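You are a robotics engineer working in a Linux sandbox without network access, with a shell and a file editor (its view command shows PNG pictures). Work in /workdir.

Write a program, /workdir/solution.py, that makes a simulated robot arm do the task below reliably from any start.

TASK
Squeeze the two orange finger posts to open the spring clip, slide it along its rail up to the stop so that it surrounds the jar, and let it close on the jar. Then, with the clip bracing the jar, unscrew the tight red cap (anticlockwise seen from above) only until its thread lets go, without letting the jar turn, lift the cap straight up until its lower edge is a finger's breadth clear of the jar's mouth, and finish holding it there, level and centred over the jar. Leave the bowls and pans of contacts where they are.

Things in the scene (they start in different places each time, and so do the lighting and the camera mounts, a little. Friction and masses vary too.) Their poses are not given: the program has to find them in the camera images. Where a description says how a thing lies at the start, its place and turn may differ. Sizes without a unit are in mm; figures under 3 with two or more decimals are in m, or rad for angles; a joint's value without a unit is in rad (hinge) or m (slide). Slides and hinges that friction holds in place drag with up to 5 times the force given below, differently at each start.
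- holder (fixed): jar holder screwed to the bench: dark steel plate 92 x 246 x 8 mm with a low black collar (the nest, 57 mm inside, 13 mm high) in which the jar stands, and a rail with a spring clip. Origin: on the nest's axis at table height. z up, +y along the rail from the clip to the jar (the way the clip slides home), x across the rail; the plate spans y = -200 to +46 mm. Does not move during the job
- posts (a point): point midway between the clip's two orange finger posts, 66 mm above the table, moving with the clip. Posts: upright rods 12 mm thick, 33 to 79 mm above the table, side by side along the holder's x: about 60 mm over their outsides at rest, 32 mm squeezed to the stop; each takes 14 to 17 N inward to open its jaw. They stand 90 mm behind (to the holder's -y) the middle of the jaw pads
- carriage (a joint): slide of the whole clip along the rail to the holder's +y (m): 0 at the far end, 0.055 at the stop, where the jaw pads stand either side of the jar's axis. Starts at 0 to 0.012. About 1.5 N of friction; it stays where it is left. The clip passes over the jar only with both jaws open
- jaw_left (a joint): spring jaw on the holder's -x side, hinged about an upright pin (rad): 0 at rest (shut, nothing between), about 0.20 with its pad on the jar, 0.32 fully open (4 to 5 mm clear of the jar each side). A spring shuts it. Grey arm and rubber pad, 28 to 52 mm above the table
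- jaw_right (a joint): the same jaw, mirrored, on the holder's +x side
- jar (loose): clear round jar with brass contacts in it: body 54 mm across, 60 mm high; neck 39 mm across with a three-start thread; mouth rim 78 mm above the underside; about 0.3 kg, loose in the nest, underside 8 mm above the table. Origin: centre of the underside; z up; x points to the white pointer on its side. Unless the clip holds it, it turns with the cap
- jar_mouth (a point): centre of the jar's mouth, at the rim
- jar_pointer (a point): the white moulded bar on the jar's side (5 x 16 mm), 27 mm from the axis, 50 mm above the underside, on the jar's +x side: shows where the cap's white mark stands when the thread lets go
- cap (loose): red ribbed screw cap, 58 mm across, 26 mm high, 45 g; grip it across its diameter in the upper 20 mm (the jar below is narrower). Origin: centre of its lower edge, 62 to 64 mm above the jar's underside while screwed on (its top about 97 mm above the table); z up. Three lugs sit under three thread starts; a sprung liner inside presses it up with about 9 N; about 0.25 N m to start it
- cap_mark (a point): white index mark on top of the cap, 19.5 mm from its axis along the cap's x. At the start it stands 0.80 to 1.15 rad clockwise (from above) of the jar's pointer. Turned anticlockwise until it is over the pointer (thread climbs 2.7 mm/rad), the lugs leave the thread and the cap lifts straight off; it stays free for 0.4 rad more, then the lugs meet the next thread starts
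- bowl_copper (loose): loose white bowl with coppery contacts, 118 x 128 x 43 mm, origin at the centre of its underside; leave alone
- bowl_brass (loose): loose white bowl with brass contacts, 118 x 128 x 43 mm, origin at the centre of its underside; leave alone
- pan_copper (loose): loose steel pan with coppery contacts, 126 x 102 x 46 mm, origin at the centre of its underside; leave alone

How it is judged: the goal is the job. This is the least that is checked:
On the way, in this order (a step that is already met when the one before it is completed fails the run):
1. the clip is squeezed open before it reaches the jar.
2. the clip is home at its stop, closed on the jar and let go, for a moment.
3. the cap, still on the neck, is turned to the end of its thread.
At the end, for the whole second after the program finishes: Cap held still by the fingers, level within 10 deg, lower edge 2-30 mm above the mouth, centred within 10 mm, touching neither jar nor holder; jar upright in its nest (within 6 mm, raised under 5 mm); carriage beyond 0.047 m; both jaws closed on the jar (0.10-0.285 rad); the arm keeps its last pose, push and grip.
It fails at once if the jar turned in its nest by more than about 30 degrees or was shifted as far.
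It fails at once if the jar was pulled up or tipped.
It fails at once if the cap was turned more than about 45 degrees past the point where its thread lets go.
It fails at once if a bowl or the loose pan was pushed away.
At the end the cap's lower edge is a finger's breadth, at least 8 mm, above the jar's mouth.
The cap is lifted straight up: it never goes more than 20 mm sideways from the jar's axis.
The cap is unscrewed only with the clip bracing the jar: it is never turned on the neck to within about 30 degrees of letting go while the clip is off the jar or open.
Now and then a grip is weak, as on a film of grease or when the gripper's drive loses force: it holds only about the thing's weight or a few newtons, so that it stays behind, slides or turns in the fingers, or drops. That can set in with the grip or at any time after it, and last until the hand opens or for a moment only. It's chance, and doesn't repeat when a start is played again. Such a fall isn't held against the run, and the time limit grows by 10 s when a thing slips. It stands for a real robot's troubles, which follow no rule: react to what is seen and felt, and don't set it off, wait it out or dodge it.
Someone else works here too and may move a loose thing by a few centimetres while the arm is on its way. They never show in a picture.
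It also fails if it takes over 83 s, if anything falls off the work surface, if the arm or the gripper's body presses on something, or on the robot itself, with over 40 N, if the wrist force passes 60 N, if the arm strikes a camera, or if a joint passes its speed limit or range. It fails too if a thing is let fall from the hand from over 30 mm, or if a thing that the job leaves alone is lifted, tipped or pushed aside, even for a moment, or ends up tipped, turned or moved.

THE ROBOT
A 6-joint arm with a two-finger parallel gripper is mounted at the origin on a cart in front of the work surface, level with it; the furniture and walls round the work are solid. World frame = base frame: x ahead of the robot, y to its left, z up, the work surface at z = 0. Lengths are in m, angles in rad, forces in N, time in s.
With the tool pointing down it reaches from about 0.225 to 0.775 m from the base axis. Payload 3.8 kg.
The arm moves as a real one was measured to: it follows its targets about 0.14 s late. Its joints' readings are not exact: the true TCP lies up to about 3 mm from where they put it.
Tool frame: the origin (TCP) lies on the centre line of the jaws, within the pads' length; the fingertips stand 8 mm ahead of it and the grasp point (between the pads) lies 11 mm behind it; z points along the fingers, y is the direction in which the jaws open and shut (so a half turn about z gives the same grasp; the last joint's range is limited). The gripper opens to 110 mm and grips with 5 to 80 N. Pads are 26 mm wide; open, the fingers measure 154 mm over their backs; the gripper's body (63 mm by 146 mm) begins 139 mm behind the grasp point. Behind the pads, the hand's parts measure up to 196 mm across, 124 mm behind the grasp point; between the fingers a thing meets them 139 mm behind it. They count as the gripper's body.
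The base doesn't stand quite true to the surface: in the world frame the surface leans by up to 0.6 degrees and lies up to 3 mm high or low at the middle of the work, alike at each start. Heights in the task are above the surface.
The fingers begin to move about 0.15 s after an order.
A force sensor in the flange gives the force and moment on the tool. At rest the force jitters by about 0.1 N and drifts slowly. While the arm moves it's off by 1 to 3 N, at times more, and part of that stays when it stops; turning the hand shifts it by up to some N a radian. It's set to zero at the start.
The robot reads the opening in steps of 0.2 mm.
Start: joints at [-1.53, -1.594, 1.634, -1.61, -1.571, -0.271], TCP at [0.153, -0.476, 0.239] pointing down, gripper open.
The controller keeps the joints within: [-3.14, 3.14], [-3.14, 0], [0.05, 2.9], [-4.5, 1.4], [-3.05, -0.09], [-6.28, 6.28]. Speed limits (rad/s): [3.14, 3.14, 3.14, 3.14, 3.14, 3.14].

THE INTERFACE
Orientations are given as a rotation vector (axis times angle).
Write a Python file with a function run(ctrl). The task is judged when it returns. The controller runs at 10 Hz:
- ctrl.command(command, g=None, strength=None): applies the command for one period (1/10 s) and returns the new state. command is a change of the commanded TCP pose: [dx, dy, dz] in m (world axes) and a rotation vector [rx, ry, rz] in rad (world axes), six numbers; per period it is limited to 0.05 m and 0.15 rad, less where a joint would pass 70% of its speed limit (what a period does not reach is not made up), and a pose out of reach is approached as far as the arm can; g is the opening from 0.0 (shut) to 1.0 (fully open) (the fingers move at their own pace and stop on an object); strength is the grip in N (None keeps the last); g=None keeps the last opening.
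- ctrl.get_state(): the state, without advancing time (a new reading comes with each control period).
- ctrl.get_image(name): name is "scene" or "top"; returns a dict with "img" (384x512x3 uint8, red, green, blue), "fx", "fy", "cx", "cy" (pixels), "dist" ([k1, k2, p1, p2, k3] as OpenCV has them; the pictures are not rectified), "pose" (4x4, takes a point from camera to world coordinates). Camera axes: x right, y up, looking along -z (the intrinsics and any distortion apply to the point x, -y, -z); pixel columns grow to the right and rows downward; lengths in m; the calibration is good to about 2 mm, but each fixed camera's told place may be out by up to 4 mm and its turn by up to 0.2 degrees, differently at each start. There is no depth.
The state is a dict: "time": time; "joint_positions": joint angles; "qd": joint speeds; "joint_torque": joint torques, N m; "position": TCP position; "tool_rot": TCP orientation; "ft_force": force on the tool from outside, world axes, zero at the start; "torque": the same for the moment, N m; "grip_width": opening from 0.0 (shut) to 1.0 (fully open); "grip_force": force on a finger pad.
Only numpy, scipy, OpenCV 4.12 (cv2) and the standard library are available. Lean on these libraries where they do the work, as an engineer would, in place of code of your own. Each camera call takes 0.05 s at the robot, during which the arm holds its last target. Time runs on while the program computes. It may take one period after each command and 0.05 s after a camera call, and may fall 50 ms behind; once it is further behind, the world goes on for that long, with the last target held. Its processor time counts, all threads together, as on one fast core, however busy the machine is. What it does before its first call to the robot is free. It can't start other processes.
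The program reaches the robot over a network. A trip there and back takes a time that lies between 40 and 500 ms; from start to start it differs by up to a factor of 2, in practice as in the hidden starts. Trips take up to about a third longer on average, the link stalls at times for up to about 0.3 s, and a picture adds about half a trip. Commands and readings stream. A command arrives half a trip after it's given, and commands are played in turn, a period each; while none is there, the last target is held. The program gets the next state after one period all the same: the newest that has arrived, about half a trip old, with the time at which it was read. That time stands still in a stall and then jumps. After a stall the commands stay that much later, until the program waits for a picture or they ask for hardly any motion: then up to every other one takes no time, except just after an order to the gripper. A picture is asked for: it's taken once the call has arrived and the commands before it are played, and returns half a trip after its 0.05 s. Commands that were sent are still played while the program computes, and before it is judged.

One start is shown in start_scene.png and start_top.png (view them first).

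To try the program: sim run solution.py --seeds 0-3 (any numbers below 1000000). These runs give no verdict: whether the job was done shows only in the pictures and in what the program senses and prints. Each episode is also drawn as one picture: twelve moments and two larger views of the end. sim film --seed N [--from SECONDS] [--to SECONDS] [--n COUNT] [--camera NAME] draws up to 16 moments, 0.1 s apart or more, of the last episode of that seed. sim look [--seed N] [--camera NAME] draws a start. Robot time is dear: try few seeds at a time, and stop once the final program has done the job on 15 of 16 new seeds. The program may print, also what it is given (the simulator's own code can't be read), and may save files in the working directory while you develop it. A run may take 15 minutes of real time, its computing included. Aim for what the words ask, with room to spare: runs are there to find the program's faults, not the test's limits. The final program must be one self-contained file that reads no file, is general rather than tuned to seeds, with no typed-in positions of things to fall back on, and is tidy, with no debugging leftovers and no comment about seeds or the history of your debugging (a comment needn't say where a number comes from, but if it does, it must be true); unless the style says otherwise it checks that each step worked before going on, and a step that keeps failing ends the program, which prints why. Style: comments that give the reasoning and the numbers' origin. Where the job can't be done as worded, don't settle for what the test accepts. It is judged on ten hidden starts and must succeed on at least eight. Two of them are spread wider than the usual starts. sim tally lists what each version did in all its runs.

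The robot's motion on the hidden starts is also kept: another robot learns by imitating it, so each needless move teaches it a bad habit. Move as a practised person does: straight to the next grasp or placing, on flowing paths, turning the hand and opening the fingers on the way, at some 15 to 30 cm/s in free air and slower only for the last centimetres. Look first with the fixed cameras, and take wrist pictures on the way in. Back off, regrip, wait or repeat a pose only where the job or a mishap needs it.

View /workdir/start_scene.png

View /workdir/start_top.png

```bash
cd /workdir; ls -la; sim --help; sim run --help; sim look --help; sim film --help; nproc; python3 -V
```

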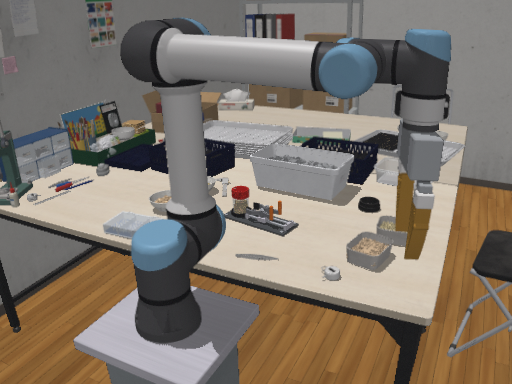

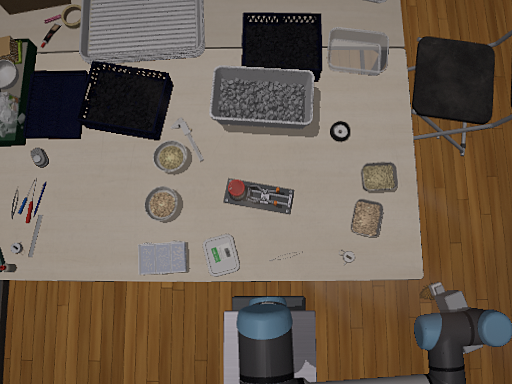

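```text
total 532
drwxr-xr-x  3 agent agent   4096 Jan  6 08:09 .
drwxr-xr-x 23 root  root    4096 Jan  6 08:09 ..
drwxr-xr-x  2 agent agent   4096 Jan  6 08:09 pics
-rw-r--r--  1 agent agent 262681 Jan  1  1970 start_scene.png
-rw-r--r--  1 agent agent 264077 Jan  1  1970 start_top.png
usage: sim [-h] {run,look,film,tally} ...

positional arguments:
  {run,look,film,tally}

options:
  -h, --help            show this help message and exit
usage: sim run [-h] [--seeds SEEDS] [--film] program

positional arguments:
  program

options:
  -h, --help     show this help message and exit
  --seeds SEEDS
  --film
usage: sim look [-h] [--seed SEED] [--camera CAMERA]

options:
  -h, --help       show this help message and exit
  --seed SEED
  --camera CAMERA
usage: sim film [-h] [--seed SEED] [--from START] [--to STOP] [--n N]
                [--camera CAMERA]

options:
  -h, --help       show this help message and exit
  --seed SEED
  --from START
  --to STOP
  --n N
  --camera CAMERA
4
Python 3.13.15
```

```bash
cd /workdir; mkdir -p data; cat > grab.py <<'E'
import pickle, numpy as np, os, time
def run(ctrl):
    s=ctrl.get_state()
    d={n:ctrl.get_image(n) for n in ("scene","top")}
    d['s']=s
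    k=len(os.listdir('/workdir/data'))
    pickle.dump(d,open('/workdir/data/g_%d.pkl'%time.time_ns(),'wb'))
    np.set_printoptions(precision=4,suppress=True)
    print(s)
    for n in ("scene","top"):
        print({k:v for k,v in d[n].items() if k!='img'})
    print(ctrl.get_state()['time'])
E
sim run grab.py --seeds 0-1; ls data pics; sim look --seed 2; sim tally
```

```text
seed 0: ran (2.48 s)
  peaks (forces smoothed over 0.04 s; joint_speed as a share of its limit): {'wrist_N': 0.03, 'joint_speed': 0.0}
  printed:
    {'time': 0.0, 'joint_positions': array([-1.5303, -1.5943,  1.6339, -1.6103, -1.5708, -0.2714]), 'qd': array([ 0.0013, -0.0008, -0.0032, -0.0008, -0.0029, -0.0003]), 'joint_torque': array([  0.2559, -23.8202, -24.5433,  -2.8083,   0.0069,   0.0049]), 'position': array([ 0.1534, -0.4759,  0.2391]), 'tool_rot': array([-1.8495, -2.5394, -0.0001]), 'ft_force': array([0., 0., 0.]), 'torque': array([-0.    , -0.0005,  0.0003]), 'grip_force': 0.0, 'grip_width': 1.0008597285067873}
    {'fx': 459.74704856135224, 'fy': 459.74704856135224, 'cx': 254.43504523193107, 'cy': 198.43823760373888, 'dist': array([-0.1574,  0.    ,  0.    ,  0.    ,  0.    ]), 'pose': array([[ 0.4324,  0.3671, -0.8235, -0.6519],
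           [-0.9013,  0.15  , -0.4064, -0.5806],
           [-0.0257,  0.918 ,  0.3958,  0.6563],
           [ 0.    ,  0.    ,  0.    ,  1.    ]])}
    {'fx': 428.98407487122824, 'fy': 428.98407487122824, 'cx': 263.5470542969639, 'cy': 189.869928815962, 'dist': array([-0.0841,  0.    ,  0.    ,  0.    ,  0.    ]), 'pose': array([[ 0.004 ,  0.9824, -0.1867,  0.3001],
           [-1.    ,  0.0056,  0.0077,  0.0537],
           [ 0.0086,  0.1866,  0.9824,  1.5081],
           [ 0.    ,  0.    ,  0.    ,  1.    ]])}
    1.0083
seed 1: ran (2.57 s)
  peaks (forces smoothed over 0.04 s; joint_speed as a share of its limit): {'wrist_N': 0.03, 'joint_speed': 0.0}
  printed:
    {'time': 0.0, 'joint_positions': array([-1.5303, -1.5943,  1.6338, -1.6103, -1.5708, -0.2713]), 'qd': array([-0.0005,  0.0005, -0.0028,  0.0003,  0.0023,  0.002 ]), 'joint_torque': array([  0.2586, -23.8361, -24.5373,  -2.8065,   0.0202,   0.0113]), 'position': array([ 0.1534, -0.4759,  0.2391]), 'tool_rot': array([1.8496, 2.5394, 0.    ]), 'ft_force': array([0., 0., 0.]), 'torque': array([0.0061, 0.0041, 0.0023]), 'grip_force': 0.0, 'grip_width': 1.0008597285067873}
    {'fx': 459.74704856135224, 'fy': 459.74704856135224, 'cx': 254.43504523193107, 'cy': 198.43823760373888, 'dist': array([-0.1574,  0.    ,  0.    ,  0.    ,  0.    ]), 'pose': array([[ 0.4431,  0.3539, -0.8237, -0.6365],
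           [-0.8965,  0.1741, -0.4074, -0.5628],
           [-0.0008,  0.9189,  0.3944,  0.6607],
           [ 0.    ,  0.    ,  0.    ,  1.    ]])}
    {'fx': 428.98407487122824, 'fy': 428.98407487122824, 'cx': 263.5470542969639, 'cy': 189.869928815962, 'dist': array([-0.0841,  0.    ,  0.    ,  0.    ,  0.    ]), 'pose': array([[-0.0191,  0.9862, -0.1646,  0.3024],
           [-0.9998, -0.0171,  0.0131,  0.0422],
           [ 0.0101,  0.1648,  0.9863,  1.5052],
           [ 0.    ,  0.    ,  0.    ,  1.    ]])}
    1.0417
2 run
data:
g_1799222993838005997.pkl
g_1799222994266371696.pkl

pics:
picture: /workdir/pics/look_1.png
version 1, grab.py: 2 runs, on seeds 0-1; peak wrist force 0 N, highest fall 0 mm, largest shift of a thing to be left alone 0 mm
The program as it stands hasn't run.
```

View /workdir/pics/look_1.png

```bash
cd /workdir; sim run grab.py --seeds 2-11 >/dev/null; cat > mont.py <<'E'
import pickle,glob,cv2,numpy as np
fs=sorted(glob.glob('data/g_*.pkl'))
for n,Z in(('top',6),('scene',6)):
  T=[]
  for f in fs:
    im=pickle.load(open(f,'rb'))[n]['img'].astype(int)
    m=((im[...,0]>100)&(im[...,0]>2.5*im[...,1])&(im[...,0]>2.5*im[...,2])).astype(np.uint8)
    m[:120]=0;m[:,:130]=0;m[:,400:]=0
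    k,l,st,c=cv2.connectedComponentsWithStats(m)
    i=1+np.argmax(st[1:,4]) if k>1 else 0
    x,y=c[i].astype(int)
    cr=im[y-35:y+45,x-30:x+70].astype(np.uint8)
    T.append(cv2.resize(cr[...,::-1],None,fx=5,fy=5,interpolation=cv2.INTER_CUBIC))
  cv2.imwrite(f'pics/m_{n}.png',np.vstack([np.hstack(T[i:i+3]) for i in range(0,12,3)]))
E
python3 mont.py; ls pics
```

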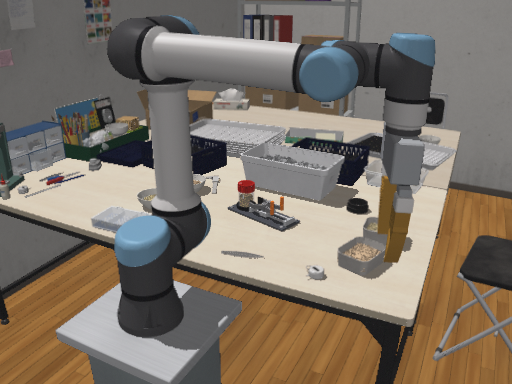

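```text
look_1.png
m_scene.png
m_top.png
```

View /workdir/pics/m_top.png

View /workdir/pics/m_scene.png

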